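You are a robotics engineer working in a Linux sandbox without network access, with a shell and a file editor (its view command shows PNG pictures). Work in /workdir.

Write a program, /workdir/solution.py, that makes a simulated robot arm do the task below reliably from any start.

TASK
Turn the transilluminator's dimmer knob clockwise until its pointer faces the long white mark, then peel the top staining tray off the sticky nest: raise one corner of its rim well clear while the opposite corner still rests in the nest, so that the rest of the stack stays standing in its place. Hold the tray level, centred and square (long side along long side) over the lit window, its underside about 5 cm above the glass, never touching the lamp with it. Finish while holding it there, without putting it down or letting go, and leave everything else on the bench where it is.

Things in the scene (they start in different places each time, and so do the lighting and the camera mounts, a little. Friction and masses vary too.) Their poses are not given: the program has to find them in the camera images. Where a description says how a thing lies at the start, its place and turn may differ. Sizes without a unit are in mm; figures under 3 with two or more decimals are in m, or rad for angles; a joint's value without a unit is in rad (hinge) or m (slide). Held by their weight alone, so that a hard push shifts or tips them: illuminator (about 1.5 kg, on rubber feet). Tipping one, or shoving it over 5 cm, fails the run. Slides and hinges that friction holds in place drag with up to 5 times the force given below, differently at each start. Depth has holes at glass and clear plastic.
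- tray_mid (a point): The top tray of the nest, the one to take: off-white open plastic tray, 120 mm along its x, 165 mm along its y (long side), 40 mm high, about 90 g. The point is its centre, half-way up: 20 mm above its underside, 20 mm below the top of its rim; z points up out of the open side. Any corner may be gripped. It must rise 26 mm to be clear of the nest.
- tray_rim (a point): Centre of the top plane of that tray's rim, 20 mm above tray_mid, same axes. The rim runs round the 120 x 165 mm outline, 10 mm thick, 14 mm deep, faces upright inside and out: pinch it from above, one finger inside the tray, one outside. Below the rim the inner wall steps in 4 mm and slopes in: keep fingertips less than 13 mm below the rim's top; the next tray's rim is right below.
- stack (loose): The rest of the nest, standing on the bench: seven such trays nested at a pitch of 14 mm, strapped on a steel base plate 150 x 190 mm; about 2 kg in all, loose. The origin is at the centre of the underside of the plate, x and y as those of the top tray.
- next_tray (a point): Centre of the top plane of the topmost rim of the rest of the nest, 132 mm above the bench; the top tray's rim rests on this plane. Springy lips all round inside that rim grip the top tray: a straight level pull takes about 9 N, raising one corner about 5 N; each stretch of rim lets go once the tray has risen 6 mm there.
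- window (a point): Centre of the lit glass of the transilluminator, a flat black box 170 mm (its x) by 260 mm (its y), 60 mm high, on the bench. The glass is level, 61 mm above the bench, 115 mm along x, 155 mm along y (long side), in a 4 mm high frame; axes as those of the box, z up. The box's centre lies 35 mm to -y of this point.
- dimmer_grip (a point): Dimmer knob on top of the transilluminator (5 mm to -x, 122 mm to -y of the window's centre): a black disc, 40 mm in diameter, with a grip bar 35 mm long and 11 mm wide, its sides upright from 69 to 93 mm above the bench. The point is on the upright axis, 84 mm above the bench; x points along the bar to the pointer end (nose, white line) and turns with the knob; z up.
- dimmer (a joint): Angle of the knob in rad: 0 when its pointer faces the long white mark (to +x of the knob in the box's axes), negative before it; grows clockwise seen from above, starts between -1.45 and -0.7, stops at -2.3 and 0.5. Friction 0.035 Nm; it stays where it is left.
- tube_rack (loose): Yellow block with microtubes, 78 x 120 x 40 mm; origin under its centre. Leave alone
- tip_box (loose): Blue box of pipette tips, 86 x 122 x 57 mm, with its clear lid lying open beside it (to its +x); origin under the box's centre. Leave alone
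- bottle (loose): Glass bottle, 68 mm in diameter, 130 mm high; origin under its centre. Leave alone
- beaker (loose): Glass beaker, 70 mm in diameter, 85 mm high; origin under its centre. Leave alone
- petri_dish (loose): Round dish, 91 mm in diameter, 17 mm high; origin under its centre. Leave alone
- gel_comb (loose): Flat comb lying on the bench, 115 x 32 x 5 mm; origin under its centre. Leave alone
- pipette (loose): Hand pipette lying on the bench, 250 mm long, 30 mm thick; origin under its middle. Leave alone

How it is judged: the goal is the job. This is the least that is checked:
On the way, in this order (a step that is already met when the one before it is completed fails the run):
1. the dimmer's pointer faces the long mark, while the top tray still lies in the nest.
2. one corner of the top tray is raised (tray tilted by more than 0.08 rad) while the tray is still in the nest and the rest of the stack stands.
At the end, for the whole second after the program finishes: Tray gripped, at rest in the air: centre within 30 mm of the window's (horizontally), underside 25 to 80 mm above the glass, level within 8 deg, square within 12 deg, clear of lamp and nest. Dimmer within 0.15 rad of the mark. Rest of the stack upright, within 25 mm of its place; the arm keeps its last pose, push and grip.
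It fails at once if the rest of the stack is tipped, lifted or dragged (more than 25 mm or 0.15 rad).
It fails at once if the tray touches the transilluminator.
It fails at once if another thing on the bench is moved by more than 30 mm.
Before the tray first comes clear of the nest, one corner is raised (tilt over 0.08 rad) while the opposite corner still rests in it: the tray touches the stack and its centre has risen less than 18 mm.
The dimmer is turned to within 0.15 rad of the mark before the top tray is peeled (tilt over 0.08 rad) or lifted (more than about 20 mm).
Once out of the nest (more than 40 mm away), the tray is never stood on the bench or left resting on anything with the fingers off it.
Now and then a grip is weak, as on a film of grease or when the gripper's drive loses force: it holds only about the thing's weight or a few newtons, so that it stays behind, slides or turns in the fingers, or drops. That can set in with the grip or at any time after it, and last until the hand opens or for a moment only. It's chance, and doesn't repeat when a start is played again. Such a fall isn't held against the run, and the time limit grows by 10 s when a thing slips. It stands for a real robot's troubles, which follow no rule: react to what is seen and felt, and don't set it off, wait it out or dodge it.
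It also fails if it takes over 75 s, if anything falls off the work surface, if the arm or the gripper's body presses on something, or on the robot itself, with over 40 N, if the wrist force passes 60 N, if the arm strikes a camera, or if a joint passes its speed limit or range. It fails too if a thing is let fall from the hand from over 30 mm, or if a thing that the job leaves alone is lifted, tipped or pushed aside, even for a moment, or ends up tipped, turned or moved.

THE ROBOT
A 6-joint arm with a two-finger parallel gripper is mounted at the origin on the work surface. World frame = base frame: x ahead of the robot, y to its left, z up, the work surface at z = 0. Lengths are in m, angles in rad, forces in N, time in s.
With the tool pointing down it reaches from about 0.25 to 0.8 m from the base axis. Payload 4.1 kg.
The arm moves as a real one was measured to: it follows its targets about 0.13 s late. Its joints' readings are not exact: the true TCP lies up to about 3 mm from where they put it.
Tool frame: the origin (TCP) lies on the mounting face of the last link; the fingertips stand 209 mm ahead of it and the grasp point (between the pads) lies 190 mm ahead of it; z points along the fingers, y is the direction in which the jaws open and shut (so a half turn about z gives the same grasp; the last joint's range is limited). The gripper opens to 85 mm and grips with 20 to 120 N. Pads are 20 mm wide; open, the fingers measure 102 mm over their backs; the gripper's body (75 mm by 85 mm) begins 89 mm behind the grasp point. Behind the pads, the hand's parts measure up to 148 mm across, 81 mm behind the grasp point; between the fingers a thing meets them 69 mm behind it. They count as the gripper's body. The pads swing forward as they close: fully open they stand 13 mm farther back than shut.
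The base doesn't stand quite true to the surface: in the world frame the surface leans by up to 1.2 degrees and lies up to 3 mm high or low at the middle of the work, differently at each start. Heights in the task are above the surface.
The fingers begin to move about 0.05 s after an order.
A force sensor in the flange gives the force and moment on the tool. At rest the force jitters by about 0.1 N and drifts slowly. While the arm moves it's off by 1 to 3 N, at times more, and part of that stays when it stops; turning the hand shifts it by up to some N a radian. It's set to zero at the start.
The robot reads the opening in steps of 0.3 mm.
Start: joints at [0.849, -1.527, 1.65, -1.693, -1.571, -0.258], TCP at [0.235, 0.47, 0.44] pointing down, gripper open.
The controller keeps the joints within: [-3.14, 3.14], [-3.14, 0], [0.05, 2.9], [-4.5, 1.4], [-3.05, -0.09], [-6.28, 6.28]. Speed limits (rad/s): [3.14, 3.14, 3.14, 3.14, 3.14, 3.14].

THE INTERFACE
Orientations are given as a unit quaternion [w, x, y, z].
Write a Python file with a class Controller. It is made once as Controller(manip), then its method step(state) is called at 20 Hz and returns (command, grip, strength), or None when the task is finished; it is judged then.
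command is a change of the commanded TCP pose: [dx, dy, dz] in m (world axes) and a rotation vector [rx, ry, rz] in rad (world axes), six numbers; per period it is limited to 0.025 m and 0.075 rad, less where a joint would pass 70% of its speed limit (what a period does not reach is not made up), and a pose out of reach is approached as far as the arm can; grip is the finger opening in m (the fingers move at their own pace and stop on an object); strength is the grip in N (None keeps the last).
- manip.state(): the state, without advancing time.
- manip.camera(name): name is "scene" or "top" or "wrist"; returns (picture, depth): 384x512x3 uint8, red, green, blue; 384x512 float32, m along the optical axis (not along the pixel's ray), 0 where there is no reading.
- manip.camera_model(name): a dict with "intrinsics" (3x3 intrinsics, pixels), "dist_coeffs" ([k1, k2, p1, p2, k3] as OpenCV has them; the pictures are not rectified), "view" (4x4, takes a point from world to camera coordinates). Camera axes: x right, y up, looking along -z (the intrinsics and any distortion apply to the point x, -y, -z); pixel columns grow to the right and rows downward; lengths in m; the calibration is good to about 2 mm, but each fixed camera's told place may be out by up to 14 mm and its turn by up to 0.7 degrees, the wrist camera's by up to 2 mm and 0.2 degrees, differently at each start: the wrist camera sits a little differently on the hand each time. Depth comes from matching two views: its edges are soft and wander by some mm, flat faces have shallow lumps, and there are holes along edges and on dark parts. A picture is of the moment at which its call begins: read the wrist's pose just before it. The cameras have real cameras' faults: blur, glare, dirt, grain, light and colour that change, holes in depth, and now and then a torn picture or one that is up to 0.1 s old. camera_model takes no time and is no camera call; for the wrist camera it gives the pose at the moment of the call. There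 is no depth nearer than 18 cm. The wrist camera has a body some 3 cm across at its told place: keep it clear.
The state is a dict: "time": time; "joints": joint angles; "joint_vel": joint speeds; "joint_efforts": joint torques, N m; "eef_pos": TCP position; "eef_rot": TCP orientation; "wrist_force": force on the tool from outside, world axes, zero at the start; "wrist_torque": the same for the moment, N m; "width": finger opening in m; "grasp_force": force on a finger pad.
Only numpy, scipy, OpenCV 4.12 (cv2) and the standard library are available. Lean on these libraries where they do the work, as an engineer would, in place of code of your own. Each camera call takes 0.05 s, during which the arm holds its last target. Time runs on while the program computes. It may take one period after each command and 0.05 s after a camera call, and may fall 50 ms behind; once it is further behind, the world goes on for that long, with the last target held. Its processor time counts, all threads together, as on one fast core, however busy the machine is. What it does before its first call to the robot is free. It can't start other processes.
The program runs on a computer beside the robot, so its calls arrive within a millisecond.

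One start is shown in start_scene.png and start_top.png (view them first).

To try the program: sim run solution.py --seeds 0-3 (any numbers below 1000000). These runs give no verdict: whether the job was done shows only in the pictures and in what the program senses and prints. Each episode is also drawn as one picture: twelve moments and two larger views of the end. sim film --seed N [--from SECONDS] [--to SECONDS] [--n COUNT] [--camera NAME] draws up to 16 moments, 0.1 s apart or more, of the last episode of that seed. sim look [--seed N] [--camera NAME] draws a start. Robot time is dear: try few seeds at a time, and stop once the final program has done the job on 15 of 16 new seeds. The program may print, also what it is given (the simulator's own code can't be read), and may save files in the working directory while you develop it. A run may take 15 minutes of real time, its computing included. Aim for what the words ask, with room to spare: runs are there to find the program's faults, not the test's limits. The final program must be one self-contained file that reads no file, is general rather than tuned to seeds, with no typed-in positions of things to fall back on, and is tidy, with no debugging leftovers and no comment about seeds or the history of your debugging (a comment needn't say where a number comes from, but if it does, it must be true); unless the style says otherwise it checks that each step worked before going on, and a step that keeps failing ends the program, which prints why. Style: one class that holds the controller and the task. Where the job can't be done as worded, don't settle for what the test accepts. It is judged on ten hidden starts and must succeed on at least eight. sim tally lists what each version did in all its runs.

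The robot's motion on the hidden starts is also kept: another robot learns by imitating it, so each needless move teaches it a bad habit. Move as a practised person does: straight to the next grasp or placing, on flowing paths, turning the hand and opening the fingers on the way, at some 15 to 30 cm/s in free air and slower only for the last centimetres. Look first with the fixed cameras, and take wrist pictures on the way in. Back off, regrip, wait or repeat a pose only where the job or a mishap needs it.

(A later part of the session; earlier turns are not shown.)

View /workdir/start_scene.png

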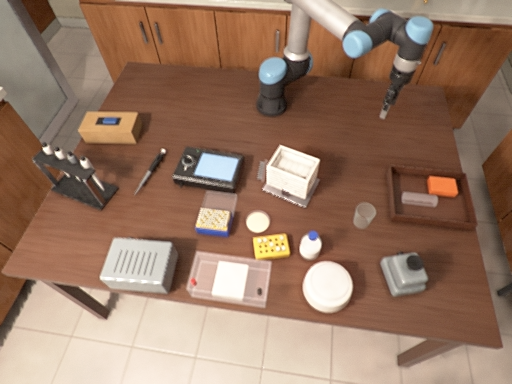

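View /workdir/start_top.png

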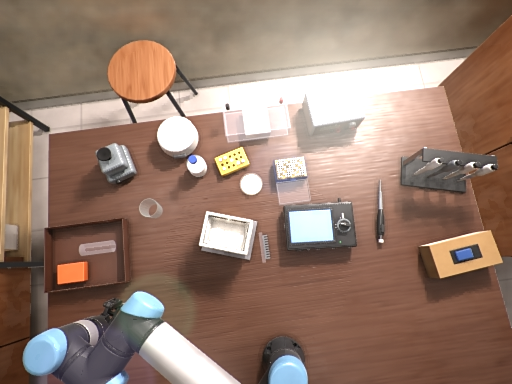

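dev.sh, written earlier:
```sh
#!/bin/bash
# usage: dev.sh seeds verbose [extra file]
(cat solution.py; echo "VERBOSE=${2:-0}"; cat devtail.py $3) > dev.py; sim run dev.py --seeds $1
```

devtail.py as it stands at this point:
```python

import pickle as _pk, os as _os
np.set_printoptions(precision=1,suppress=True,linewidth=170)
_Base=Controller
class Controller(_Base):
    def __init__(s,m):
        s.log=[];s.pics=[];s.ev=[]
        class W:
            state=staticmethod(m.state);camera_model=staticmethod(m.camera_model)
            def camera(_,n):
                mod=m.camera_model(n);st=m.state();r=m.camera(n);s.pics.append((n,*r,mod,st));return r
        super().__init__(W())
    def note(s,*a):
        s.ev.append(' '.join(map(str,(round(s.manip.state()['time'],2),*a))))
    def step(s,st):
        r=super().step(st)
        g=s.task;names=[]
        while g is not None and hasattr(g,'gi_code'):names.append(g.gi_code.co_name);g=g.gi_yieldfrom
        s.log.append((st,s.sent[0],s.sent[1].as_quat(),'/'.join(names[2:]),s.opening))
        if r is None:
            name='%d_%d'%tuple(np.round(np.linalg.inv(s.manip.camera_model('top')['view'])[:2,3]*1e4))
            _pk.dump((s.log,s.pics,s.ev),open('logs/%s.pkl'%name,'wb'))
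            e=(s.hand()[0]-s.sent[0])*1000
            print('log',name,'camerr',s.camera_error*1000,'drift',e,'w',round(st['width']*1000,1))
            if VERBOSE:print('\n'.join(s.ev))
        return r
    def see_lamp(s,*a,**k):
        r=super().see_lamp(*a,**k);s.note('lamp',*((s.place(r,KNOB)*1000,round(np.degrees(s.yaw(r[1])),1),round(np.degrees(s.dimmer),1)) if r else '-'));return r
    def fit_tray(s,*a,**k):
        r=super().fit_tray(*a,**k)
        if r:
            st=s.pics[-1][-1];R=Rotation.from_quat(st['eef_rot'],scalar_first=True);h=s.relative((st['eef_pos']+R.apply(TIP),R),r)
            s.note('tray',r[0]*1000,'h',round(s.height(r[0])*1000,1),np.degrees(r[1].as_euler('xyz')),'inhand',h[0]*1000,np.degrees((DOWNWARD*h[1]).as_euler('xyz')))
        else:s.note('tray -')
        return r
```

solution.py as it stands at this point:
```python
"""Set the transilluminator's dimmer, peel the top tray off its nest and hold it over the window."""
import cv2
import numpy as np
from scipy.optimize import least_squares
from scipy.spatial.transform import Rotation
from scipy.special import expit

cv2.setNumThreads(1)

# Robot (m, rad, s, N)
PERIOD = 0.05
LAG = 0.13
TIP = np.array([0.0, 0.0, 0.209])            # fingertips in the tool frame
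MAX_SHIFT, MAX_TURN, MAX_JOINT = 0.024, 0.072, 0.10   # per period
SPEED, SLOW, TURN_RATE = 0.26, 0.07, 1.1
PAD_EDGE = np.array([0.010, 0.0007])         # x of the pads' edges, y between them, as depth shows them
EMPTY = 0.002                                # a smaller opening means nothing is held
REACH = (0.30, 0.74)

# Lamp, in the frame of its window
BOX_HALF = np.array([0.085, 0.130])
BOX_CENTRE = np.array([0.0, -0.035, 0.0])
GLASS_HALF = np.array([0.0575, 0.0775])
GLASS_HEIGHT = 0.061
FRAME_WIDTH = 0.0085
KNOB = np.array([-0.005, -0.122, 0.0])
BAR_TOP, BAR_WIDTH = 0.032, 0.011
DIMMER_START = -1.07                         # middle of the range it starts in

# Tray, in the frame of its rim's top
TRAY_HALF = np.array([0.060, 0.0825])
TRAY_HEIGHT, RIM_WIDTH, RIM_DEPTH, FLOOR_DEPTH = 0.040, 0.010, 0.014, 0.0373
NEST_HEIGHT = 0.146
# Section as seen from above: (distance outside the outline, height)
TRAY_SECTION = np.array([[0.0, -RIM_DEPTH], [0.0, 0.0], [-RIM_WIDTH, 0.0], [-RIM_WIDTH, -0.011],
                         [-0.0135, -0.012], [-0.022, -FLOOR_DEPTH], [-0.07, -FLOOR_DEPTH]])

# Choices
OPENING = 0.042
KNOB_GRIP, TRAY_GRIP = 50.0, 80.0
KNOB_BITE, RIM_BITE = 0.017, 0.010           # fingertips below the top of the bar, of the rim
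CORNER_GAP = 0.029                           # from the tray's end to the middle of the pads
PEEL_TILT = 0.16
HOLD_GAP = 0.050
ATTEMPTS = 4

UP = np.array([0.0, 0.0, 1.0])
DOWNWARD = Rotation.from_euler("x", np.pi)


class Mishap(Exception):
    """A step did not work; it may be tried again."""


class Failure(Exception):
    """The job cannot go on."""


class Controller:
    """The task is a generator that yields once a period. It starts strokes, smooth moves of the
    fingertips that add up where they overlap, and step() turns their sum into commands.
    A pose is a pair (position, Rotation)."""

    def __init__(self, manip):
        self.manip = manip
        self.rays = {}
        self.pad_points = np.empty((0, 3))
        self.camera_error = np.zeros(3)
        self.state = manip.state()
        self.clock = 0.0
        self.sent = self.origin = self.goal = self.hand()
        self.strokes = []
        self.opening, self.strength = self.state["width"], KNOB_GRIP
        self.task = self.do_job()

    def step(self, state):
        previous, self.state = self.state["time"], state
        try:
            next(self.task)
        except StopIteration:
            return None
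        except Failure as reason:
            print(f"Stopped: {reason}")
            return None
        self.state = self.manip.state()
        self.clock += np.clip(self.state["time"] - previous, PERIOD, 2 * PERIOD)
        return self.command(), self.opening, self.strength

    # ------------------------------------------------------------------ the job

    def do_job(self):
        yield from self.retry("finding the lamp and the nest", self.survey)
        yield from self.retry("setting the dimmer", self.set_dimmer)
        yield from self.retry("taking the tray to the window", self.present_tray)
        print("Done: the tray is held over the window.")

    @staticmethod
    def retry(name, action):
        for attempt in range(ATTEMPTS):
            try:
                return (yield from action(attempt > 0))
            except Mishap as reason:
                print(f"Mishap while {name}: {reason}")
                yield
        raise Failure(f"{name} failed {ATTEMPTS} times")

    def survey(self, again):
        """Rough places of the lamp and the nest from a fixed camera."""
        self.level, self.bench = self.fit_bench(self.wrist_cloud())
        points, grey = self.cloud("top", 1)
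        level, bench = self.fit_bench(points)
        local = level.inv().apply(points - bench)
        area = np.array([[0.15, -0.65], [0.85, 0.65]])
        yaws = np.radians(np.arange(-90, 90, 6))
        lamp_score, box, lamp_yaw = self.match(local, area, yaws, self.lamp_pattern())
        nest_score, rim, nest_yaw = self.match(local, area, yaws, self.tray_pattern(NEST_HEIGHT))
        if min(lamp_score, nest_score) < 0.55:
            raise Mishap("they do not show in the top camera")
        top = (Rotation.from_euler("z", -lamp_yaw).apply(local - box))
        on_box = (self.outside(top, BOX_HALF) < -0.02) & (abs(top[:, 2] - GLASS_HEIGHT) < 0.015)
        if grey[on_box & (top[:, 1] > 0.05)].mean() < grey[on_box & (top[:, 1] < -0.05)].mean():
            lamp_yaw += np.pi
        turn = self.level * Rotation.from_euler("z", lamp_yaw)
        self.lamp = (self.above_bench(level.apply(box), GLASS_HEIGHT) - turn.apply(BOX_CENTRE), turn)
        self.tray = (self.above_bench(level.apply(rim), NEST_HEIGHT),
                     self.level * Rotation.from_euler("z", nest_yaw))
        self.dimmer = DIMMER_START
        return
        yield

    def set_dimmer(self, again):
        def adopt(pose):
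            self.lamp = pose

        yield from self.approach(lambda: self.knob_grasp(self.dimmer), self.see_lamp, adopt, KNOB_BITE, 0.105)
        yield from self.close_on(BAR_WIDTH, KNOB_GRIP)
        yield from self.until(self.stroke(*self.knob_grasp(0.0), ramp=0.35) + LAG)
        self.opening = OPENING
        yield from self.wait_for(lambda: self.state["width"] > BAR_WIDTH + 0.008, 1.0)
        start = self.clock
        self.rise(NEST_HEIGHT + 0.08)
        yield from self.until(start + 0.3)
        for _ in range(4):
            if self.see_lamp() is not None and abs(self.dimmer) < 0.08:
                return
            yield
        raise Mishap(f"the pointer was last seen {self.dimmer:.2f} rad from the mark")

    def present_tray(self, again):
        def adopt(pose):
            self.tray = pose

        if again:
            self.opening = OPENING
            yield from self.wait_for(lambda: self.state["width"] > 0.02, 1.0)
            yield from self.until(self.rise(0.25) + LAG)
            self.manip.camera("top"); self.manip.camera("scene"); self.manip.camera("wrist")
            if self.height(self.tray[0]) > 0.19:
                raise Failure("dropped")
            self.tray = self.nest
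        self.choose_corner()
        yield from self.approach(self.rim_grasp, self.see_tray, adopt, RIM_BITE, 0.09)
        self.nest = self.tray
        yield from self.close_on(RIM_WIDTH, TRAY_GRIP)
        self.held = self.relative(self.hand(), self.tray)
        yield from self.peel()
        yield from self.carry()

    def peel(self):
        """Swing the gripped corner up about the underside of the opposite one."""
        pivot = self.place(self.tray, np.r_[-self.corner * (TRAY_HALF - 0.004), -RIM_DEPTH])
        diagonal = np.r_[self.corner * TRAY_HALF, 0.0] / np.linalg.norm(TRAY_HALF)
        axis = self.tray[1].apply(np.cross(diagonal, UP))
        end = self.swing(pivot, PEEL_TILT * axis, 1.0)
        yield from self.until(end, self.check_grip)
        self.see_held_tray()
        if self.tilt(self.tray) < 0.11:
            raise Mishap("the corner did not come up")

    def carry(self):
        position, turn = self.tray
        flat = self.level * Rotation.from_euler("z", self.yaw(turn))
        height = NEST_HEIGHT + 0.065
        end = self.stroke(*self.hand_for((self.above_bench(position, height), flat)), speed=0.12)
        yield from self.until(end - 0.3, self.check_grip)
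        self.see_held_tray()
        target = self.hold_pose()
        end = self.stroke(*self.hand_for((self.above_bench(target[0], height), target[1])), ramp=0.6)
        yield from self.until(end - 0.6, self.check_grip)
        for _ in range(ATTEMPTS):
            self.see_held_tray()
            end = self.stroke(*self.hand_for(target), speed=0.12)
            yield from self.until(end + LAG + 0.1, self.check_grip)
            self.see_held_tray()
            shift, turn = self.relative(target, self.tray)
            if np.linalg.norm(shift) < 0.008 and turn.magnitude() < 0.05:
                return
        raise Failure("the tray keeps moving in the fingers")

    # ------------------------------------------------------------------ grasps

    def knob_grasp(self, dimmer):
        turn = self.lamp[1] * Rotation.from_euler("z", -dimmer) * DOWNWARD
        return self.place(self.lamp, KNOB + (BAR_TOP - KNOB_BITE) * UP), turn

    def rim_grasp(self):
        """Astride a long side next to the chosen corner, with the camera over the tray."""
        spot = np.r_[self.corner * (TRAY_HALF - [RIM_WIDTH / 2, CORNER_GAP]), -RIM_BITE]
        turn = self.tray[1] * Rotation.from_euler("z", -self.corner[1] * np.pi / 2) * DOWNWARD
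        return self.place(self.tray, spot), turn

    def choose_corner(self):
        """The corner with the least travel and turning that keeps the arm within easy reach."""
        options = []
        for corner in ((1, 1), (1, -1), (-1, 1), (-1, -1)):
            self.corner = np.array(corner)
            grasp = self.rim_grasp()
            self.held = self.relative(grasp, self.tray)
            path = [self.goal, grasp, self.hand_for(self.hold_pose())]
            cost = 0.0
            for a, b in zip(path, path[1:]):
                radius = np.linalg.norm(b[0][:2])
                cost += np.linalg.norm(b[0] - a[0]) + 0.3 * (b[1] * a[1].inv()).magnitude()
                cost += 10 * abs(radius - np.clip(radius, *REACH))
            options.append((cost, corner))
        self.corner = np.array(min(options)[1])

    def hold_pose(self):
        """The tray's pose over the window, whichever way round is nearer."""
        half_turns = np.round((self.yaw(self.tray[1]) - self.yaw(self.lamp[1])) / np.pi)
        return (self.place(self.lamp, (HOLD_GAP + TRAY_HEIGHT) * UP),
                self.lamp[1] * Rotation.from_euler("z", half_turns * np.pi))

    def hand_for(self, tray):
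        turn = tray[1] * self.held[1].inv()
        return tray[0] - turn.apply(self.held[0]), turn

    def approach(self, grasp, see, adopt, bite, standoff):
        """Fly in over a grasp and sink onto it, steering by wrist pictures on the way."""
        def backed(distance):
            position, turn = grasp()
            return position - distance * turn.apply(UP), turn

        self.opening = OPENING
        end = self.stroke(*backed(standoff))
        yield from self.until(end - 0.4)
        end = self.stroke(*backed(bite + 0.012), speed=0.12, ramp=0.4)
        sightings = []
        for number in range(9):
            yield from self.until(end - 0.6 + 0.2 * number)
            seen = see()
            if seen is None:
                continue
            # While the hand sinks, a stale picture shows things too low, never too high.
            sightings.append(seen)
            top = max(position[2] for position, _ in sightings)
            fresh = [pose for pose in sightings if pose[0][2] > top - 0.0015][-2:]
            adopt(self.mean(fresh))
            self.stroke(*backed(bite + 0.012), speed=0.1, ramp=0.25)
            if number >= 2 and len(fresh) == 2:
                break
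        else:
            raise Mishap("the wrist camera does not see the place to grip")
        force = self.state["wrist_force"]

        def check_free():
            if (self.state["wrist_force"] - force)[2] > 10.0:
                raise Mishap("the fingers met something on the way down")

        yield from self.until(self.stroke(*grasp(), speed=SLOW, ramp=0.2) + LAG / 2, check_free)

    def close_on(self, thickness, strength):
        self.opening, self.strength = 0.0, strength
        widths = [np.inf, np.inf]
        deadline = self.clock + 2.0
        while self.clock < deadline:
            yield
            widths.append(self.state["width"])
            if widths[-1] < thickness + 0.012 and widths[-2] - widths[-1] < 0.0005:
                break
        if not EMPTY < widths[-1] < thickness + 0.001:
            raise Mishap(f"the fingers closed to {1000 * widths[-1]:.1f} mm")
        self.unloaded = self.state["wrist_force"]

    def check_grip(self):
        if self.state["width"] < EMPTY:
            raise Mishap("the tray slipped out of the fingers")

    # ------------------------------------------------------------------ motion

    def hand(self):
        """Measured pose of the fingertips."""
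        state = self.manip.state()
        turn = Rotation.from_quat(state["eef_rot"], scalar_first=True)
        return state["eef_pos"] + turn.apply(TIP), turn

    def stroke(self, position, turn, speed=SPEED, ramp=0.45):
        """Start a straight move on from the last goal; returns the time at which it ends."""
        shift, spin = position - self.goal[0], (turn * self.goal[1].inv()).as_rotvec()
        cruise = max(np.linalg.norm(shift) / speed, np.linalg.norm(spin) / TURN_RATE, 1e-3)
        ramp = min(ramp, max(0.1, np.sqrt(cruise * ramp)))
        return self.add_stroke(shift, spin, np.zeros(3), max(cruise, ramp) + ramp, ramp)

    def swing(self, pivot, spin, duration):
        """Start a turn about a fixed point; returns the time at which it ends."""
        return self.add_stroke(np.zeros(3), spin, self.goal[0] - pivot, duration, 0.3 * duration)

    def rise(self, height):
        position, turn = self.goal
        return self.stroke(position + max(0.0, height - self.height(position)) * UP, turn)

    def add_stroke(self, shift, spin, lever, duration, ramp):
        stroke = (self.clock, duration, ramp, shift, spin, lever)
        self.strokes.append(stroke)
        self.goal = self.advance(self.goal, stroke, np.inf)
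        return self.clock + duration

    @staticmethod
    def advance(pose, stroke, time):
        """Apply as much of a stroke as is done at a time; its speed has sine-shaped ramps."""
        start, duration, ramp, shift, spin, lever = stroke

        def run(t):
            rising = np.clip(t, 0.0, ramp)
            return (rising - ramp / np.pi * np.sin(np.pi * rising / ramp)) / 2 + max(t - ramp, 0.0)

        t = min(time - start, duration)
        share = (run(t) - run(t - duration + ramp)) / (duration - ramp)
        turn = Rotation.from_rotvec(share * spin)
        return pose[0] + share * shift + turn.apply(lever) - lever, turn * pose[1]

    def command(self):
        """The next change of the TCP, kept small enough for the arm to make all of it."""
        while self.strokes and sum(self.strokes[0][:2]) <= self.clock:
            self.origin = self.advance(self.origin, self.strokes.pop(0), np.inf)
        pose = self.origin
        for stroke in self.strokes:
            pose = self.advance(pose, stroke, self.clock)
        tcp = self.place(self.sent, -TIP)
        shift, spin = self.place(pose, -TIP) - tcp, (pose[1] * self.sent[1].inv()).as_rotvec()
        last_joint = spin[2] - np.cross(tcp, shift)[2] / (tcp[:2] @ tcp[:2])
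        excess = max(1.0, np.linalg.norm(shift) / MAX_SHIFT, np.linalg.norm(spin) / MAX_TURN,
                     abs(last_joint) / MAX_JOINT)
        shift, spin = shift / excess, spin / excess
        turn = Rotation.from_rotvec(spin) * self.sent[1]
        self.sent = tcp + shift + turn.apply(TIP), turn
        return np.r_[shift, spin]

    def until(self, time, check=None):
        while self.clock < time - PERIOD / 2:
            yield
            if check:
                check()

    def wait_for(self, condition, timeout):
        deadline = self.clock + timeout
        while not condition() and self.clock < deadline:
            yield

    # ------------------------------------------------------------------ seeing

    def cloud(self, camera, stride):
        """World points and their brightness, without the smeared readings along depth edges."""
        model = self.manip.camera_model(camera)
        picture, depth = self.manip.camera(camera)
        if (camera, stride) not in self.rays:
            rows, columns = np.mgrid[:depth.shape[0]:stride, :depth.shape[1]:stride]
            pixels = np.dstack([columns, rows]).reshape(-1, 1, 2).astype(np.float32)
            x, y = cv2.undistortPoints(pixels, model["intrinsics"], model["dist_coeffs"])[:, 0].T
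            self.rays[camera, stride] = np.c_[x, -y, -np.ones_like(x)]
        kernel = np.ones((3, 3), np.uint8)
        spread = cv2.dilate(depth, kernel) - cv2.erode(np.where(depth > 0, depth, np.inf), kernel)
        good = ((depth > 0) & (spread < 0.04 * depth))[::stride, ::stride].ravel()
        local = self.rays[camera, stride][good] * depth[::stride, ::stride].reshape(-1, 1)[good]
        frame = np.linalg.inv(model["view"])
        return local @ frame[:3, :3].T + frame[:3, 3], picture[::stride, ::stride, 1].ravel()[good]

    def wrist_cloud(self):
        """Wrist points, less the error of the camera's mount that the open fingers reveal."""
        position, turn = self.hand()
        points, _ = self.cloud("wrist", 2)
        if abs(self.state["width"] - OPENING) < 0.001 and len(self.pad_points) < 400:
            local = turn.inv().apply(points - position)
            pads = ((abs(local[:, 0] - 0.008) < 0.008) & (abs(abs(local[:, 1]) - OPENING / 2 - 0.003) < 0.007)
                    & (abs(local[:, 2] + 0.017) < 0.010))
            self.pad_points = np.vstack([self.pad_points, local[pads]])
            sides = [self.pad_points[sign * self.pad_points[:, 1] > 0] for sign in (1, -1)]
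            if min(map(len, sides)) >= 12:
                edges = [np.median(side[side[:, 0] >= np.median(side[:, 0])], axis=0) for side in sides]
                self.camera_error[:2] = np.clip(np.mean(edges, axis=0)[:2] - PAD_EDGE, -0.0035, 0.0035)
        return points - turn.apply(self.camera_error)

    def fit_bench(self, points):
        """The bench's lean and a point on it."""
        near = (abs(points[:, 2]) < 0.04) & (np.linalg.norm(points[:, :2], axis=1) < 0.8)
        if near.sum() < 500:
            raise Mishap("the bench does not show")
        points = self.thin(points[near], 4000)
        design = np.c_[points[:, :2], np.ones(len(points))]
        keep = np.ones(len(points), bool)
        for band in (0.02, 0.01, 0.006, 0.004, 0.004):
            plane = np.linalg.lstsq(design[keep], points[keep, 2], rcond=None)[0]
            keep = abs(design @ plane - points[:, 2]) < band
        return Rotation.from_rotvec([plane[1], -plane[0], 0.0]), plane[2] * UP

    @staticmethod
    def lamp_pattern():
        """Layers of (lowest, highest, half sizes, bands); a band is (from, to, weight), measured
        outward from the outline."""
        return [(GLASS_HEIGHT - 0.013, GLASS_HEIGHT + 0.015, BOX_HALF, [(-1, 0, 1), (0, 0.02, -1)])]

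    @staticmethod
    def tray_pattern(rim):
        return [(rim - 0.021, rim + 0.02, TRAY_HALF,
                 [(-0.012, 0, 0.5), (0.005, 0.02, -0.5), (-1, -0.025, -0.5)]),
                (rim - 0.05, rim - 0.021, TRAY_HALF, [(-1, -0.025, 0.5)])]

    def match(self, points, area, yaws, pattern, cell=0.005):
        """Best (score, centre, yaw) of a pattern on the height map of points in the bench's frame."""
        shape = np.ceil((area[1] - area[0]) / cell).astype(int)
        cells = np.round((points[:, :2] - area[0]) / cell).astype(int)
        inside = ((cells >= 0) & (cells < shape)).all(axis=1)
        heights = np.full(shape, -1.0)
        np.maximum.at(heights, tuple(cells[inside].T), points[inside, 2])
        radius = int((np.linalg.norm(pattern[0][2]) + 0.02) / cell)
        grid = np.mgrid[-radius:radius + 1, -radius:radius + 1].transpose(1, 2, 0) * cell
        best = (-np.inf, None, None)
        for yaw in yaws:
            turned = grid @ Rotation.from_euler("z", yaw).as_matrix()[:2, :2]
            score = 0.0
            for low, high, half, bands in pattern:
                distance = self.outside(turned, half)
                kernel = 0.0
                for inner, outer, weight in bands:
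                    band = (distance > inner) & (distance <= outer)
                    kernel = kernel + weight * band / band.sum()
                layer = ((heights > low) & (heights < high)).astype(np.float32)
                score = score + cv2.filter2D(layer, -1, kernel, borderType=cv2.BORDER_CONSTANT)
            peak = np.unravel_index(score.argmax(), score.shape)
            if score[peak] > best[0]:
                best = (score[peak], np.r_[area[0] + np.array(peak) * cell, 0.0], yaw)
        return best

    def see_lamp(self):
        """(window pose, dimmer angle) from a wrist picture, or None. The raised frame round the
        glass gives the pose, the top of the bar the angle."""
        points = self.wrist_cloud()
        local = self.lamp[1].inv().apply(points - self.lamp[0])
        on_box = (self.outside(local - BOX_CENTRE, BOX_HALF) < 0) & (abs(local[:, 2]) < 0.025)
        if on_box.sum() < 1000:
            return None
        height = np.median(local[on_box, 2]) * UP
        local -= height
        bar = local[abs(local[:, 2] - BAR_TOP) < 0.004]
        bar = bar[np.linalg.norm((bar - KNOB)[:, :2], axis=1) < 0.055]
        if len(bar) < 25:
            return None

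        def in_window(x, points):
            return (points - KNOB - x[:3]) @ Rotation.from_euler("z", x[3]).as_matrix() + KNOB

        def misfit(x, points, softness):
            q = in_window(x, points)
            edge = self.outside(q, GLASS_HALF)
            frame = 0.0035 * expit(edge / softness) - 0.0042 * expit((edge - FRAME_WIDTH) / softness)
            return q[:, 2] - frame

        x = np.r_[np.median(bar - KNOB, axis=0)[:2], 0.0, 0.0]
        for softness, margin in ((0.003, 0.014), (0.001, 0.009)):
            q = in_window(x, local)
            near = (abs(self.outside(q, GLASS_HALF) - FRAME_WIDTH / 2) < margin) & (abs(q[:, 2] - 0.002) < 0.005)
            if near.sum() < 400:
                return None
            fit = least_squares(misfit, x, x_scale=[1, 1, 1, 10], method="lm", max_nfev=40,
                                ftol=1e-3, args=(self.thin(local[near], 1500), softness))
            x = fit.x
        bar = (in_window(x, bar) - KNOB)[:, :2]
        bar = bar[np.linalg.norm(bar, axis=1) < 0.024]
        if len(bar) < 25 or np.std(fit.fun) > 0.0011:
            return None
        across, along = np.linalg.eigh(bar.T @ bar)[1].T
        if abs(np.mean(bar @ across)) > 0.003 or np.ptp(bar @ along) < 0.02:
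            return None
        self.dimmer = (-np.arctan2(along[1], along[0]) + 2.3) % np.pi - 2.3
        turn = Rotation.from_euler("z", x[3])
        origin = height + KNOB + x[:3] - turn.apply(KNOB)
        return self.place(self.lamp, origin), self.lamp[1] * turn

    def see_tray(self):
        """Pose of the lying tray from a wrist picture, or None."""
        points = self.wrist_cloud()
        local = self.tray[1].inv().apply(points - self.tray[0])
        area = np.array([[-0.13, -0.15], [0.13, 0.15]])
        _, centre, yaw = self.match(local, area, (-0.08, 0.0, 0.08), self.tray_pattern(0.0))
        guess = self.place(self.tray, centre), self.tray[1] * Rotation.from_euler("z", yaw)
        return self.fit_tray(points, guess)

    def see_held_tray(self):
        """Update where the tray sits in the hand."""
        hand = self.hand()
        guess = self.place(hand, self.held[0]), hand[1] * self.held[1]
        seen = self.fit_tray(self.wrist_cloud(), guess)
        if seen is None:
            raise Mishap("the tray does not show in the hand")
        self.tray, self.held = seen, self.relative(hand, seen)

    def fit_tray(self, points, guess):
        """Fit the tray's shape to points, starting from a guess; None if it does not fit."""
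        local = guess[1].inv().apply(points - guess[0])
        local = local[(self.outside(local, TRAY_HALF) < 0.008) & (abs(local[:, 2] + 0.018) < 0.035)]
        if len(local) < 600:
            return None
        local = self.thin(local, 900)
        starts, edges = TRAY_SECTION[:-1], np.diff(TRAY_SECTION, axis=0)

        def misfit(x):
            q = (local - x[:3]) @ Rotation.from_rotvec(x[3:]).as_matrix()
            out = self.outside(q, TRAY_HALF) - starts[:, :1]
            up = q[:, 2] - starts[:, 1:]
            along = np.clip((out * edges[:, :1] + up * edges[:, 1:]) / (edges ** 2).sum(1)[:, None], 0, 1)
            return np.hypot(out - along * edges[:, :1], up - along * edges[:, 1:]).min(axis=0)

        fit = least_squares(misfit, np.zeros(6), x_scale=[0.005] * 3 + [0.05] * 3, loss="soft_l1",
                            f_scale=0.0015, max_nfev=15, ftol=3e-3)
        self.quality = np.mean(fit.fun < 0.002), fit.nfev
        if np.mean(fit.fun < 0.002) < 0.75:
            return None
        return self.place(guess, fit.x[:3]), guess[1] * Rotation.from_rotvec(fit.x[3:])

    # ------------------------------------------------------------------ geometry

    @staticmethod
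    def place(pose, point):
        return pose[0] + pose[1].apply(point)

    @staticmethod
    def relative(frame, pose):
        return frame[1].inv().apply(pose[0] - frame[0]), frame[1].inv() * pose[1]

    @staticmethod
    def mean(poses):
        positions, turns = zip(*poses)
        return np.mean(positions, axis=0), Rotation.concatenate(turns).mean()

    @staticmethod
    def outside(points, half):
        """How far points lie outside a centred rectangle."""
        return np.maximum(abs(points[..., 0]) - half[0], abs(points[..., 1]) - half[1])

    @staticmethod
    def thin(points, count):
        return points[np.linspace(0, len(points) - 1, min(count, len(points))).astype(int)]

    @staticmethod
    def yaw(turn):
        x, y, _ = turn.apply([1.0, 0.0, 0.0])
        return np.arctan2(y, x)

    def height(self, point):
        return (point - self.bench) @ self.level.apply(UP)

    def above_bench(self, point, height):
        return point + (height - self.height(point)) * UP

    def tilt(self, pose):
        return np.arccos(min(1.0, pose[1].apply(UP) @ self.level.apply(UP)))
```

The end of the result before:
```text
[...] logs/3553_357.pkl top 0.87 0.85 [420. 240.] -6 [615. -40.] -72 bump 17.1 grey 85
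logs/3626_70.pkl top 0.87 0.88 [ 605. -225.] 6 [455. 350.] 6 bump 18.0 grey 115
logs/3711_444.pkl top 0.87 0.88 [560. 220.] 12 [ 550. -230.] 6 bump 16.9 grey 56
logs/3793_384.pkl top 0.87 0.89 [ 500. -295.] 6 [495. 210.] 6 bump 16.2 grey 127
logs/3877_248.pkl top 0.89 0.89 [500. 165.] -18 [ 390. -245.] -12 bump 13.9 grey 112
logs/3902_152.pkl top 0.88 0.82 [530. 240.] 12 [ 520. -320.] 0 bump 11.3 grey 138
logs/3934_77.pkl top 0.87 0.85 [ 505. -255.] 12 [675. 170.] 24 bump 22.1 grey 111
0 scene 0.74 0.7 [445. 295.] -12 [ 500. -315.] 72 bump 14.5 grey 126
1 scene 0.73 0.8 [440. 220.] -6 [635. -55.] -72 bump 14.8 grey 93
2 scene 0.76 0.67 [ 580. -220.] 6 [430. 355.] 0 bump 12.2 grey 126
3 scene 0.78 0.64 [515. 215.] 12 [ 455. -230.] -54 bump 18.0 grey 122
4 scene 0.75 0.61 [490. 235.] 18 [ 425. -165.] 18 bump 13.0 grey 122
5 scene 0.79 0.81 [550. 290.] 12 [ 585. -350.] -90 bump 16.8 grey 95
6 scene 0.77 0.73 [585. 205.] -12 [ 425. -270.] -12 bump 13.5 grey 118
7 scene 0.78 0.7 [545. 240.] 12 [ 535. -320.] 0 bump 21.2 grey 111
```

```bash
cd /workdir; cp solution.py v1.py; python3 - <<'E'
s=open('solution.py').read()
def rep(a,b):
    global s
    assert s.count(a)==1,a
    s=s.replace(a,b)
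def between(a,b,new):
    global s
    i=s.index(a);j=s.index(b,i);s=s[:i]+new+s[j:]
between('OPENING = 0.042','UP = ','''OPENING, NARROW = 0.042, 0.026
KNOB_GRIP, TRAY_GRIP = 50.0, 80.0
KNOB_BITE, RIM_BITE = 0.015, 0.010           # fingertips below the top of the bar, of the rim
CORNER_GAP = 0.029                           # from the tray's end to the middle of the pads
PEEL_TILT = 0.16
MAX_PULL = 16.0                              # more than the lips need, less than the stack weighs
CARRY_HEIGHT = NEST_HEIGHT + 0.065           # of the rim
HOLD_GAP = 0.050
ATTEMPTS = 5

''')
rep('REACH =','PAD_GIVE = 8e-5                              # opening lost per newton of grip\nREACH =')
rep('''class Failure(''','''class Shifted(Exception):
    """The tray has moved in the fingers, but is still held."""


class Failure(''')
between('''    def do_job(self):''','''    def knob_grasp(''','''    def do_job(self):
        self.survey()
        yield from self.retry("setting the dimmer", self.set_dimmer)
        yield from self.retry("taking the tray", self.present_tray)
        print("Done: the tray is held over the window.")

    def retry(self, name, action):
        for attempt in range(ATTEMPTS):
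            try:
                return (yield from action(attempt > 0))
            except Mishap as reason:
                print(f"Mishap while {name}: {reason}")
                self.halt()
        raise Failure(f"{name} failed {ATTEMPTS} times")

    def survey(self):
        """The bench from the wrist camera; rough places of lamp and nest from a fixed one."""
        self.level, self.bench = self.fit_bench(self.wrist_cloud())
        area = np.array([[0.15, -0.65], [0.85, 0.65]])
        for camera in ("top", "scene") * 2:
            points = self.cloud(camera, 1)
            level, bench = self.fit_bench(points)
            local = level.inv().apply(points - bench)
            lamp_score, box, lamp_yaw = self.match(local, area, ALL_YAWS, self.lamp_pattern())
            nest_score, rim, nest_yaw = self.match(local, area, ALL_YAWS, self.tray_pattern(NEST_HEIGHT))
            top = local[abs(local[:, 2] - GLASS_HEIGHT - 0.017) < 0.033]
            top = Rotation.from_euler("z", -lamp_yaw).apply(top - box)
            ends = [top[np.linalg.norm((top - sign * (KNOB - BOX_CENTRE))[:, :2], axis=1) < 0.025, 2]
                    for sign in (1, -1)]
            if min(lamp_score, nest_score) < 0.55 or min(map(len, ends)) < 20:
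                continue
            knob_rise = np.percentile(ends[0], 80) - np.percentile(ends[1], 80)
            if abs(knob_rise) > 0.006:
                break
        else:
            raise Failure("the fixed cameras do not show the lamp and the nest")
        turn = self.level * Rotation.from_euler("z", lamp_yaw + np.pi * (knob_rise < 0))
        self.lamp = self.above_bench(level.apply(box), GLASS_HEIGHT) - turn.apply(BOX_CENTRE), turn
        self.nest = (self.above_bench(level.apply(rim), NEST_HEIGHT),
                     self.level * Rotation.from_euler("z", nest_yaw))
        self.lamp_to_nest = self.nest[0] - self.lamp[0]
        self.dimmer = DIMMER_START

    def set_dimmer(self, again):
        def see():
            pose, angle = self.see_lamp()
            if angle is not None:
                self.dimmer = angle
            return pose

        def grasp(pose):
            self.lamp = pose
            return self.knob_grasp(self.dimmer)

        if again:
            yield from self.let_go()
        yield from self.approach(self.lamp, see, grasp, KNOB_BITE, 0.105)
        yield from self.sink(self.lamp, see, grasp)
        yield from self.close_on(BAR_WIDTH, KNOB_GRIP)
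        yield from self.until(self.stroke(*self.knob_grasp(0.0), ramp=0.35) + LAG)
        yield from self.let_go()
        self.rise(NEST_HEIGHT + 0.08)
        yield from self.until(self.clock + 0.3)
        for _ in range(ATTEMPTS):
            _, angle = self.see_lamp()
            if angle is not None:
                self.dimmer = angle
                if abs(angle) < 0.07:
                    return
            yield
        raise Mishap(f"the pointer was last seen {self.dimmer:.2f} rad from the mark")

    def present_tray(self, again):
        def grasp(pose):
            self.tray = pose
            return self.rim_grasp()

        obstacles = np.empty((0, 3))
        if again:
            obstacles = yield from self.recover_tray()
        else:
            # The fixed camera's error is much the same at the nest as it was at the lamp.
            self.nest = self.above_bench(self.lamp[0] + self.lamp_to_nest, NEST_HEIGHT), self.nest[1]
            self.tray = self.nest
        nested = self.at_nest(self.tray, 0.02) and self.height(self.tray[0]) < NEST_HEIGHT + 0.018
        self.choose_corner(obstacles)
        if not self.astride(self.rim_grasp()):
            yield from self.approach(self.tray, self.see_tray, grasp, RIM_BITE, 0.09)
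        yield from self.sink(self.tray, self.see_tray, grasp)
        if not again:
            self.nest = self.tray
        yield from self.close_on(RIM_WIDTH, TRAY_GRIP)
        self.held = self.relative(self.hand(), self.tray)
        if nested:
            yield from self.peel()
        deadline = self.clock + 20.0
        while self.clock < deadline:
            try:
                return (yield from self.carry())
            except Shifted:
                print("The tray moved in the fingers; making up for it.")
                self.halt()
        raise Failure("the tray keeps moving in the fingers")

    def peel(self):
        """Swing the gripped corner up about the underside of the opposite one."""
        def check():
            if self.grip_is_weak():
                raise Mishap("the grip gave way in the peel")
            if np.linalg.norm(self.state["wrist_force"] - self.unloaded) > MAX_PULL and self.clock > loaded:
                raise Mishap("the tray does not come loose")

        loaded = self.clock + 0.3
        pivot = self.place(self.tray, np.r_[-self.corner * (TRAY_HALF - 0.004), -RIM_DEPTH])
        diagonal = np.r_[self.corner * TRAY_HALF, 0.0] / np.linalg.norm(TRAY_HALF)
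        peeled = self.flat(self.tray[1]) * Rotation.from_rotvec(PEEL_TILT * np.cross(diagonal, UP))
        yield from self.until(self.swing(pivot, (peeled * self.tray[1].inv()).as_rotvec(), 1.0), check)
        yield from self.see_held_tray()
        if self.tilt(self.tray) < 0.11 or self.held[0][2] > 0.01 - RIM_BITE / 2 + 0.002:
            raise Mishap("the corner did not come up with the fingers")

    def carry(self):
        """Lift the tray and level it, take it across, and lower it over the window."""
        planned = self.held

        def watch(look=False):
            if look or self.grip_is_weak():
                yield from self.see_held_tray()
                shift, turn = self.relative(planned, self.held)
                if np.linalg.norm(shift) > 0.008 or turn.magnitude() > 0.06:
                    raise Shifted

        def follow(time):
            while self.clock < time - PERIOD / 2:
                yield
                yield from watch()
            yield from watch(look=True)

        position, turn = self.place(self.goal, self.held[0]), self.goal[1] * self.held[1]
        target = self.hold_pose()
        if np.linalg.norm((target[0] - position)[:2]) > 0.04 or self.height(position) < GLASS_HEIGHT + 0.07:
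            lifted = self.above_bench(position, CARRY_HEIGHT), self.flat(turn)
            yield from follow(self.stroke(*self.hand_for(lifted), speed=0.13) - 0.3)
            over = self.above_bench(target[0], CARRY_HEIGHT), target[1]
            yield from follow(self.stroke(*self.hand_for(over), ramp=0.6) - 0.55)
        yield from follow(self.stroke(*self.hand_for(target), speed=0.12) + LAG + 0.1)
        shift, turn = self.relative(target, self.tray)
        if np.linalg.norm(shift) > 0.012 or turn.magnitude() > 0.08:
            raise Shifted

    def recover_tray(self):
        """Open the hand and find where the tray lies now; returns the points seen round it."""
        yield from self.let_go()
        yield from self.until(self.clock + LAG)
        points = self.wrist_cloud()
        seen = self.fit_tray(points, self.nest)
        for height in (0.26, 0.26, 0.38, 0.38):
            if seen is not None and self.is_top_tray(seen):
                self.tray = seen
                return points
            position, turn = self.goal
            if self.height(position) < height - 0.01:
                turn = self.flat(turn) * DOWNWARD
                yield from self.until(self.stroke(self.above_bench(position, height), turn))
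            yield from self.until(self.clock + 0.25)
            points = self.wrist_cloud()
            seen = self.search_tray(points)
        if seen is None:
            raise Failure("the tray is lost, or does not lie open side up")
        self.tray = seen
        return points

    def at_nest(self, pose, tolerance):
        return np.linalg.norm((pose[0] - self.nest[0])[:2]) < tolerance

    def is_top_tray(self, pose):
        """False for the next tray of the nest, which looks the same but lies lower."""
        return not (self.at_nest(pose, 0.04) and pose[0][2] < self.nest[0][2] - RIM_DEPTH / 2)

    # ------------------------------------------------------------------ grasps

''')
between('''    def choose_corner(''','''    def hold_pose(''','''    def choose_corner(self, obstacles):
        """The corner with room for the hand, within easy reach, and with the least travel and turning."""
        local = self.tray[1].inv().apply(obstacles - self.tray[0])
        obstacles = obstacles[(self.outside(local, TRAY_HALF) > 0.005)
                              & (np.linalg.norm(obstacles - self.goal[0], axis=1) > 0.045)]
        options = []
        for corner in ((1, 1), (1, -1), (-1, 1), (-1, -1)):
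            self.corner = np.array(corner)
            grasp = self.rim_grasp()
            self.held = self.relative(grasp, self.tray)
            x, y, z = grasp[1].inv().apply(obstacles - grasp[0]).T
            fingers = (z < 0.003) & (abs(x) < 0.022) & (abs(y) < np.minimum(0.033 - 0.5 * z, 0.08))
            body = (z < -0.09) & (abs(x) < 0.05) & (abs(y) < 0.08)
            cost = 0.02 * np.sum(fingers | body)
            path = [self.goal, grasp, self.hand_for(self.hold_pose())]
            for a, b in zip(path, path[1:]):
                radius = np.linalg.norm(self.place(b, -TIP)[:2])
                cost += np.linalg.norm(b[0] - a[0]) + 0.3 * (b[1] * a[1].inv()).magnitude()
                cost += 10 * abs(radius - np.clip(radius, *REACH))
            options.append((cost - self.astride(grasp), corner))
        self.corner = np.array(min(options)[1])

''')
between('''    def approach(''','''    # ------------------------------------------------------------------ motion''','''    def astride(self, grasp):
        """Whether the open fingers can go straight on to a grasp from where they are."""
        shift, turn = self.relative(grasp, self.goal)
        return np.linalg.norm(shift[:2]) < 0.01 and abs(shift[2]) < 0.05 and turn.magnitude() < 0.25

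    def approach(self, pose, see, grasp, bite, standoff):
        """Fly in and come down to just over a thing, steering by wrist pictures on the way.
        see() gives the thing's pose or None; grasp(pose) adopts a pose and gives the hand's."""
        def backed(distance):
            position, turn = grasp(pose)
            return position - distance * turn.apply(UP), turn

        self.opening = OPENING
        lowest = pose[0][2] - 0.004
        start = backed(standoff)
        if np.linalg.norm((start[0] - self.goal[0])[:2]) > 0.04:
            if self.height(self.goal[0]) < NEST_HEIGHT + 0.03:
                yield from self.until(self.rise(NEST_HEIGHT + 0.06) - 0.3)
            start = backed(max(standoff, NEST_HEIGHT + 0.03 - self.height(backed(0.0)[0])))
        yield from self.until(self.stroke(*start) - 0.4)
        end = self.stroke(*backed(bite + 0.012), speed=0.12, ramp=0.4)
        sightings = []
        for number in range(9):
            yield from self.until(end - 0.6 + 0.2 * number)
            seen = see()
            if seen is None:
                continue
            # While the hand comes down, a stale picture shows things too low, never too high.
            sightings.append(seen)
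            top = max(position[2] for position, _ in sightings)
            position, turn = self.mean([s for s in sightings if s[0][2] > top - 0.0015][-2:])
            pose = np.r_[position[:2], max(position[2], lowest)], turn
            self.stroke(*backed(bite + 0.012), speed=0.1, ramp=0.25)
            if number >= 2 and len(sightings) >= 2:
                return
        raise Mishap("the wrist camera does not see the place to grip")

    def sink(self, pose, see, grasp):
        """Go the last centimetres, then confirm the place with a picture that no motion can spoil."""
        def check():
            if (self.state["wrist_force"] - force)[2] > 10.0:
                self.halt()
                raise Mishap("the fingers met something on the way down")

        force = self.state["wrist_force"]
        for _ in range(ATTEMPTS):
            end = self.stroke(*grasp(pose), speed=SLOW, ramp=0.2)
            yield from self.until(end - 0.1, check)
            self.opening = NARROW
            yield from self.until(end + LAG + PERIOD / 2, check)
            pose = see() or see() or pose
            if np.linalg.norm(grasp(pose)[0] - self.goal[0]) < 0.0018:
                return
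        raise Mishap("the place to grip does not keep still")

    def close_on(self, thickness, strength):
        self.unloaded = self.state["wrist_force"]
        self.opening, self.strength = 0.0, strength
        yield from self.wait_for(lambda: self.state["grasp_force"] > 0.9 * strength, 0.6)
        width, force = self.state["width"], self.state["grasp_force"]
        if self.grip_is_weak() or abs(width + PAD_GIVE * force - thickness) > 0.0025:
            raise Mishap(f"the fingers closed to {1000 * width:.1f} mm with {force:.0f} N")

    def grip_is_weak(self):
        return self.state["width"] < EMPTY or self.state["grasp_force"] < 0.4 * self.strength

    def let_go(self):
        self.opening = OPENING
        yield from self.wait_for(lambda: self.state["width"] > 0.018, 1.0)

''')
rep("                self.halt()\n                raise Mishap(\"the fingers met","                raise Mishap(\"the fingers met")
rep("self.held[0][2] > 0.01 - RIM_BITE / 2 + 0.002","self.held[0][2] > -RIM_BITE / 2")
rep('''    def rise(self, height):
        position, turn = self.goal
        return self.stroke(position + max(0.0, height - self.height(position)) * UP, turn)
''','''    def rise(self, height):
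        return self.stroke(self.above_bench(self.goal[0], height), self.goal[1], speed=0.22)

    def halt(self):
        self.strokes = []
        self.origin = self.goal = self.sent
''')
rep('''DOWNWARD =''','''ALL_YAWS = np.radians(np.arange(-90, 90, 6))
DOWNWARD =''')
rep("World points and their brightness, without","World points, without")
rep("picture, depth = self.manip.camera(camera)","_, depth = self.manip.camera(camera)")
rep(" + frame[:3, 3], picture[::stride, ::stride, 1].ravel()[good]"," + frame[:3, 3]")
rep('points, _ = self.cloud("wrist", 2)','points = self.cloud("wrist", 2)')
rep('raise Mishap("the bench does not show")','raise Failure("the bench does not show in depth")')
between('''    def see_lamp(''','''    def fit_tray(''','''    def see_lamp(self):
        """(window pose, dimmer angle) from a wrist picture, None for what does not show. The raised
        frame round the glass gives the pose, the top of the bar the angle."""
        local = self.lamp[1].inv().apply(self.wrist_cloud() - self.lamp[0])
        on_box = (self.outside(local - BOX_CENTRE, BOX_HALF) < 0) & (abs(local[:, 2]) < 0.025)
        if on_box.sum() < 1000:
            return None, None
        height = np.median(local[on_box, 2]) * UP
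        local -= height
        bar = local[abs(local[:, 2] - BAR_TOP) < 0.004]
        bar = bar[np.linalg.norm((bar - KNOB)[:, :2], axis=1) < 0.055]

        def in_window(x, points):
            return (points - KNOB - x[:3]) @ Rotation.from_euler("z", x[3]).as_matrix() + KNOB

        def misfit(x, points, softness):
            q = in_window(x, points)
            edge = self.outside(q, GLASS_HALF)
            frame = 0.0035 * expit(edge / softness) - 0.0042 * expit((edge - FRAME_WIDTH) / softness)
            return q[:, 2] - frame

        x = np.zeros(4)
        over_bar = self.height(self.sent[0]) > GLASS_HEIGHT + BAR_TOP
        if over_bar and len(bar) >= 25:
            x[:2] = np.median(bar - KNOB, axis=0)[:2]
        for softness, margin in ((0.003, 0.014), (0.001, 0.009)):
            q = in_window(x, local)
            near = abs(self.outside(q, GLASS_HALF) - FRAME_WIDTH / 2) < margin
            near &= abs(q[:, 2] - 0.002) < 0.005
            if near.sum() < 400:
                return None, None
            fit = least_squares(misfit, x, x_scale=[1, 1, 1, 10], method="lm", max_nfev=40,
                                ftol=1e-3, args=(self.thin(local[near], 1500), softness))
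            x = fit.x
        self.q = np.std(fit.fun), np.std(q[near, 2])
        if np.std(fit.fun) > 0.0011:
            return None, None
        turn = Rotation.from_euler("z", x[3])
        pose = self.place(self.lamp, height + KNOB + x[:3] - turn.apply(KNOB)), self.lamp[1] * turn
        bar = (in_window(x, bar) - KNOB)[:, :2]
        bar = bar[np.linalg.norm(bar, axis=1) < 0.024]
        if not over_bar or len(bar) < 25:
            return pose, None
        across, along = np.linalg.eigh(bar.T @ bar)[1].T
        if abs(np.mean(bar @ across)) > 0.003 or np.ptp(bar @ along) < 0.02:
            return pose, None
        return pose, (DIMMER_STOP - np.arctan2(along[1], along[0])) % np.pi - DIMMER_STOP

    def see_tray(self):
        """Pose of the lying tray from a wrist picture, or None."""
        points = self.wrist_cloud()
        seen = self.fit_tray(points, self.tray)
        if seen is None:
            seen = self.fit_tray(points, self.match_tray(points, self.tray, (-0.08, 0.0, 0.08)))
        return seen

    def match_tray(self, points, guess, yaws):
        """Move a guess of the tray's pose, within its plane, to where the outline fits best."""
        local = guess[1].inv().apply(points - guess[0])
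        area = np.array([[-0.15, -0.15], [0.15, 0.15]])
        _, centre, yaw = self.match(local, area, yaws, self.tray_pattern(0.0))
        return self.place(guess, centre), guess[1] * Rotation.from_euler("z", yaw)

    def search_tray(self, points):
        """Pose of the top tray anywhere in view, or None: a flat patch with walls all round."""
        sparse = self.thin(points, 12000)
        tree = cKDTree(sparse)
        floors = []
        for seed in sparse[np.unique(np.round(sparse / 0.025), axis=0, return_index=True)[1]]:
            patch = sparse[tree.query_ball_point(seed, 0.022)]
            if len(patch) < 15:
                continue
            variances, axes = np.linalg.eigh(np.cov(patch.T))
            normal = axes[:, 0] * np.sign(axes[2, 0])
            if variances[0] > 0.0012 ** 2 or variances[1] < 0.006 ** 2 or normal[2] < 0.6:
                continue
            turn = Rotation.align_vectors([normal], [UP])[0]
            x, y, z = turn.inv().apply(sparse[tree.query_ball_point(seed, 0.11)] - seed).T
            wall = abs(z - FLOOR_DEPTH + 0.006) < 0.012
            sectors = np.histogram(np.arctan2(y[wall], x[wall]), 16, (-np.pi, np.pi))[0]
            floors.append((np.sum(sectors >= 3), seed + FLOOR_DEPTH * normal, turn))
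        floors = [floor[1:] for floor in sorted(floors, key=lambda floor: -floor[0]) if floor[0] >= 9]
        for _ in range(6):
            if not floors:
                break
            guess = self.match_tray(points, floors[0], ALL_YAWS)
            seen = self.fit_tray(points, guess)
            if seen is not None and self.is_top_tray(seen):
                return seen
            floors = [floor for floor in floors if np.linalg.norm(floor[0] - floors[0][0]) > 0.03]
        return None

    def see_held_tray(self):
        """Update where the tray sits in the hand."""
        for _ in range(3):
            if self.state["width"] < EMPTY:
                break
            hand = self.hand()
            points = self.wrist_cloud()
            guess = self.place(hand, self.held[0]), hand[1] * self.held[1]
            pinch = self.place(guess, self.rim_spot())
            for droop in ((0, 0), (0, 0.25), (0.25, 0), (0.2, 0.4), (0.5, 0.2), (0.2, 0.7)):
                axes = np.array([[0.0, -self.corner[0], 0.0], [self.corner[1], 0.0, 0.0]])
                turn = guess[1] * Rotation.from_rotvec(droop @ axes)
                seen = self.fit_tray(points, (pinch - turn.apply(self.rim_spot()), turn))
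                if seen is not None and np.linalg.norm(self.place(seen, self.rim_spot()) - hand[0]) < 0.03:
                    self.tray, self.held = seen, self.relative(hand, seen)
                    return
            yield
        if self.state["width"] < EMPTY:
            raise Mishap("the tray slipped out of the fingers")
        raise Failure("the tray hangs in the fingers where the wrist camera cannot see it")

''')
rep('''        spot = np.r_[self.corner * (TRAY_HALF - [RIM_WIDTH / 2, CORNER_GAP]), -RIM_BITE]
''','')
rep("self.place(self.tray, spot), turn","self.place(self.tray, self.rim_spot()), turn")
rep('''    def rim_grasp(self):''','''    def rim_spot(self):
        return np.r_[self.corner * (TRAY_HALF - [RIM_WIDTH / 2, CORNER_GAP]), -RIM_BITE]

    def rim_grasp(self):''')
rep("DIMMER_START =","DIMMER_STOP = 2.3                            # how far before the mark it can be\nDIMMER_START =")
rep("from scipy.spatial.transform","from scipy.spatial import cKDTree\nfrom scipy.spatial.transform")
rep("        self.quality = np.mean(fit.fun < 0.002), fit.nfev\n","        self.q = np.mean(fit.fun < 0.002), len(local)\n")
rep('''    def height(self, point):''','''    def flat(self, turn):
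        """The level orientation with the same yaw."""
        return self.level * Rotation.from_euler("z", self.yaw(turn))

    def height(self, point):''')
open('solution.py','w').write(s)
s=open('devtail.py').read()
between("    def see_lamp","    def fit_tray",'''    def see_lamp(s):
        s.q=(0,0);r,a=super().see_lamp();s.note('lamp',*((s.place(r,KNOB)*1000,round(np.degrees(s.yaw(r[1])),1),a and round(np.degrees(a),1)) if r else '-'),np.round(np.array(s.q)*1e4));return r,a
''')
rep("        r=super().fit_tray(*a,**k)","        s.q=(0,0);r=super().fit_tray(*a,**k)")
rep("as_euler('xyz')))\n        else:s.note('tray -')","as_euler('xyz')),round(s.q[0],2))\n        else:s.note('tray -',round(s.q[0],2))")
open('devtail.py','w').write(s)
E
./dev.sh 11 1;./dev.sh 4-5 1
```

```text
seed 11: ran (18.2 s, 0.2 s of it while the program computed)
  peaks (forces smoothed over 0.04 s; joint_speed as a share of its limit): {'wrist_N': 7.32, 'joint_speed': 0.35}
  printed:
    Done: the tray is held over the window.
    log 3318_316 camerr [-2.4  0.7  0. ] drift [-0.   0.  -0.1] w 3.4
    4.15 lamp [ 435.  -384.6   58.8] -12.5 -70.1 [ 9. 17.]
    4.35 lamp [ 435.8 -384.4   53.9] -11.9 -68.5 [ 9. 17.]
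    4.55 lamp [ 434.5 -384.2   58.8] -12.7 -70.2 [ 8. 17.]
    5.3 lamp [ 434.7 -384.2   58.8] -12.6 None [ 9. 18.]
    7.6 lamp [ 435.  -384.    62.6] -12.3 -1.3 [ 9. 18.]
    10.5 tray [408.5 346.  138.7] h 143.6 [ -0.2  -0.7 -26. ] inhand [ 66.2 -58.8  74.7] [ -0.2   0.3 -85.3] 0.98
    10.7 tray [408.4 346.9 134. ] h 138.9 [ -0.4  -0.7 -25.5] inhand [ 61.  -55.2  59.7] [ -0.3   0.2 -86.1] 0.97
    10.9 tray [408.  346.3 138.7] h 143.7 [ -0.3  -0.9 -25.8] inhand [ 54.9 -55.4  30.1] [ -0.1  -0.2 -89.1] 0.98
    11.55 tray [408.  346.4 138.7] h 143.7 [ -0.3  -0.8 -26.1] inhand [ 53.6 -55.2  -9.7] [ -0.1   0.  -90.2] 0.98
    12.85 tray [407.4 349.4 153.3] h 158.3 [ -7.1  -6.  -25.6] inhand [ 53.5 -55.1 -10. ] [  0.1   0.2 -90. ] 0.98
    13.3 tray [407.2 350.1 174.2] h 179.1 [ -4.6  -4.6 -25.7] inhand [ 53.7 -55.   -9.4] [ -0.1  -0.4 -90.1] 0.97
    15.7 tray [ 455.9 -168.7  211.1] h 211.0 [ -0.3  -0.9 -14.5] inhand [ 53.6 -55.2  -9.4] [ -0.1  -0.3 -90. ] 0.97
    16.9 tray [ 464.9 -265.4  148.1] h 147.1 [ -0.2  -0.8 -12.6] inhand [ 53.7 -55.1  -9.3] [ -0.1  -0.2 -90. ] 0.97
seed 11 drawn, picture: /workdir/pics/film_36_11.png
1 run
seed 4: ran (14.6 s, 0.2 s of it while the program computed)
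  peaks (forces smoothed over 0.04 s; joint_speed as a share of its limit): {'wrist_N': 11.37, 'joint_speed': 0.35}
  printed:
    Done: the tray is held over the window.
    log 3521_244 camerr [-0.8 -0.7  0. ] drift [-0.  -0.  -0.1] w 3.4
    2.4 lamp [513.  150.4  62.2] 14.5 -64.6 [ 9. 17.]
    2.6 lamp [513.3 150.5  62.3] 14.6 -67.6 [ 8. 17.]
    2.8 lamp [513.  150.6  62.3] 14.5 -66.7 [ 8. 17.]
    3.55 lamp [513.  150.7  62.1] 14.5 None [ 8. 17.]
    5.8 lamp [512.2 150.9  66.6] 14.5 -0.7 [ 8. 18.]
    7.55 tray [ 428.4 -167.9  147.5] h 142.7 [-0.1  0.8 17.8] inhand [54.9 60.8 75.6] [-0.   0.3 87.7] 0.98
    7.75 tray [ 430.1 -165.9  149.8] h 145.1 [-0.1  0.8 18.7] inhand [51.1 53.6 52.3] [-0.   0.1 90.6] 0.97
    7.95 tray [ 430.2 -165.7  149.8] h 145.1 [-0.1  0.9 18.6] inhand [52.5 53.7 28.4] [ 0.   0.1 90.3] 0.98
    8.6 tray [ 430.1 -165.6  150. ] h 145.3 [-0.1  0.8 18.5] inhand [53.4 54.9 -9.9] [ 0.  -0.  89.9] 0.98
    9.9 tray [ 428.8 -169.   164.7] h 160.0 [ 6.9 -4.5 18.2] inhand [ 53.5  55.5 -10. ] [-0.2  0.1 89.9] 0.97
    10.35 tray [ 428.4 -169.6  186. ] h 181.3 [ 4.4 -2.9 18.4] inhand [53.7 55.6 -9.4] [ 0.2 -0.4 90. ] 0.97
    12.1 tray [475.7 175.8 213.8] h 211.0 [-0.1  0.4 15.4] inhand [53.6 55.6 -9.5] [ 0.1 -0.4 90.1] 0.98
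    13.3 tray [488.1 270.5 151.7] h 149.5 [-0.1  0.7 14.4] inhand [53.6 55.6 -9.4] [ 0.2 -0.3 90. ] 0.98
seed 5: ran (14.82 s, 0.23 s of it while the program computed)
  peaks (forces smoothed over 0.04 s; joint_speed as a share of its limit): {'wrist_N': 5.69, 'joint_speed': 0.35}
  printed:
    Done: the tray is held over the window.
    log 3493_224 camerr [ 0.5 -0.   0. ] drift [-0.  -0.  -0.1] w 3.4
    2.62 lamp [552.1 133.7  61.2] -15.7 -41.8 [ 9. 17.]
    2.83 lamp [551.7 134.4  61.2] -15.7 -42.3 [ 8. 17.]
    3.02 lamp [551.8 134.4  61.1] -15.6 -41.4 [ 8. 17.]
    3.77 lamp [551.7 134.5  61.2] -15.5 None [ 8. 17.]
    5.62 lamp [550.9 134.5  61.1] -15.7 -0.0 [ 8. 18.]
    7.42 tray [ 423.1 -260.4  140.2] h 144.9 [  0.7   0.3 -12.9] inhand [59.2 51.2 73.4] [-0.2  0.3 87.8] 0.98
    7.62 tray [ 423.  -260.3  140.1] h 144.7 [  0.8   0.4 -12.9] inhand [54.7 51.7 53.9] [-0.1  0.3 89.3] 0.97
    7.83 tray [ 423.5 -260.6  130.2] h 134.9 [  0.8   0.4 -13.1] inhand [53.7 54.2 39.7] [-0.   0.1 89.7] 0.97
    8.47 tray [ 423.  -260.3  140.1] h 144.8 [  0.7   0.4 -13. ] inhand [53.4 55.  -9.7] [-0.1 -0.  90. ] 0.97
    9.78 tray [ 420.3 -262.5  155.4] h 160.1 [  8.1  -5.1 -13.5] inhand [53.3 55.3 -9.8] [-0.2  0.1 89.8] 0.98
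    10.22 tray [ 419.8 -262.9  176.8] h 181.5 [  5.5  -3.2 -13.4] inhand [53.4 55.2 -9.2] [ 0.1 -0.2 89.9] 0.96
    12.32 tray [558.  154.3 213.8] h 210.9 [  1.1   0.  -15.1] inhand [53.4 55.3 -9.2] [ 0.2 -0.2 89.9] 0.98
    13.53 tray [588.9 249.2 153.2] h 148.7 [  1.   -0.1 -15.5] inhand [53.4 55.2 -9.2] [ 0.2 -0.4 89.9] 0.98
seed 4 drawn, picture: /workdir/pics/film_38_4.png
seed 5 drawn, picture: /workdir/pics/film_38_5.png
2 run
```

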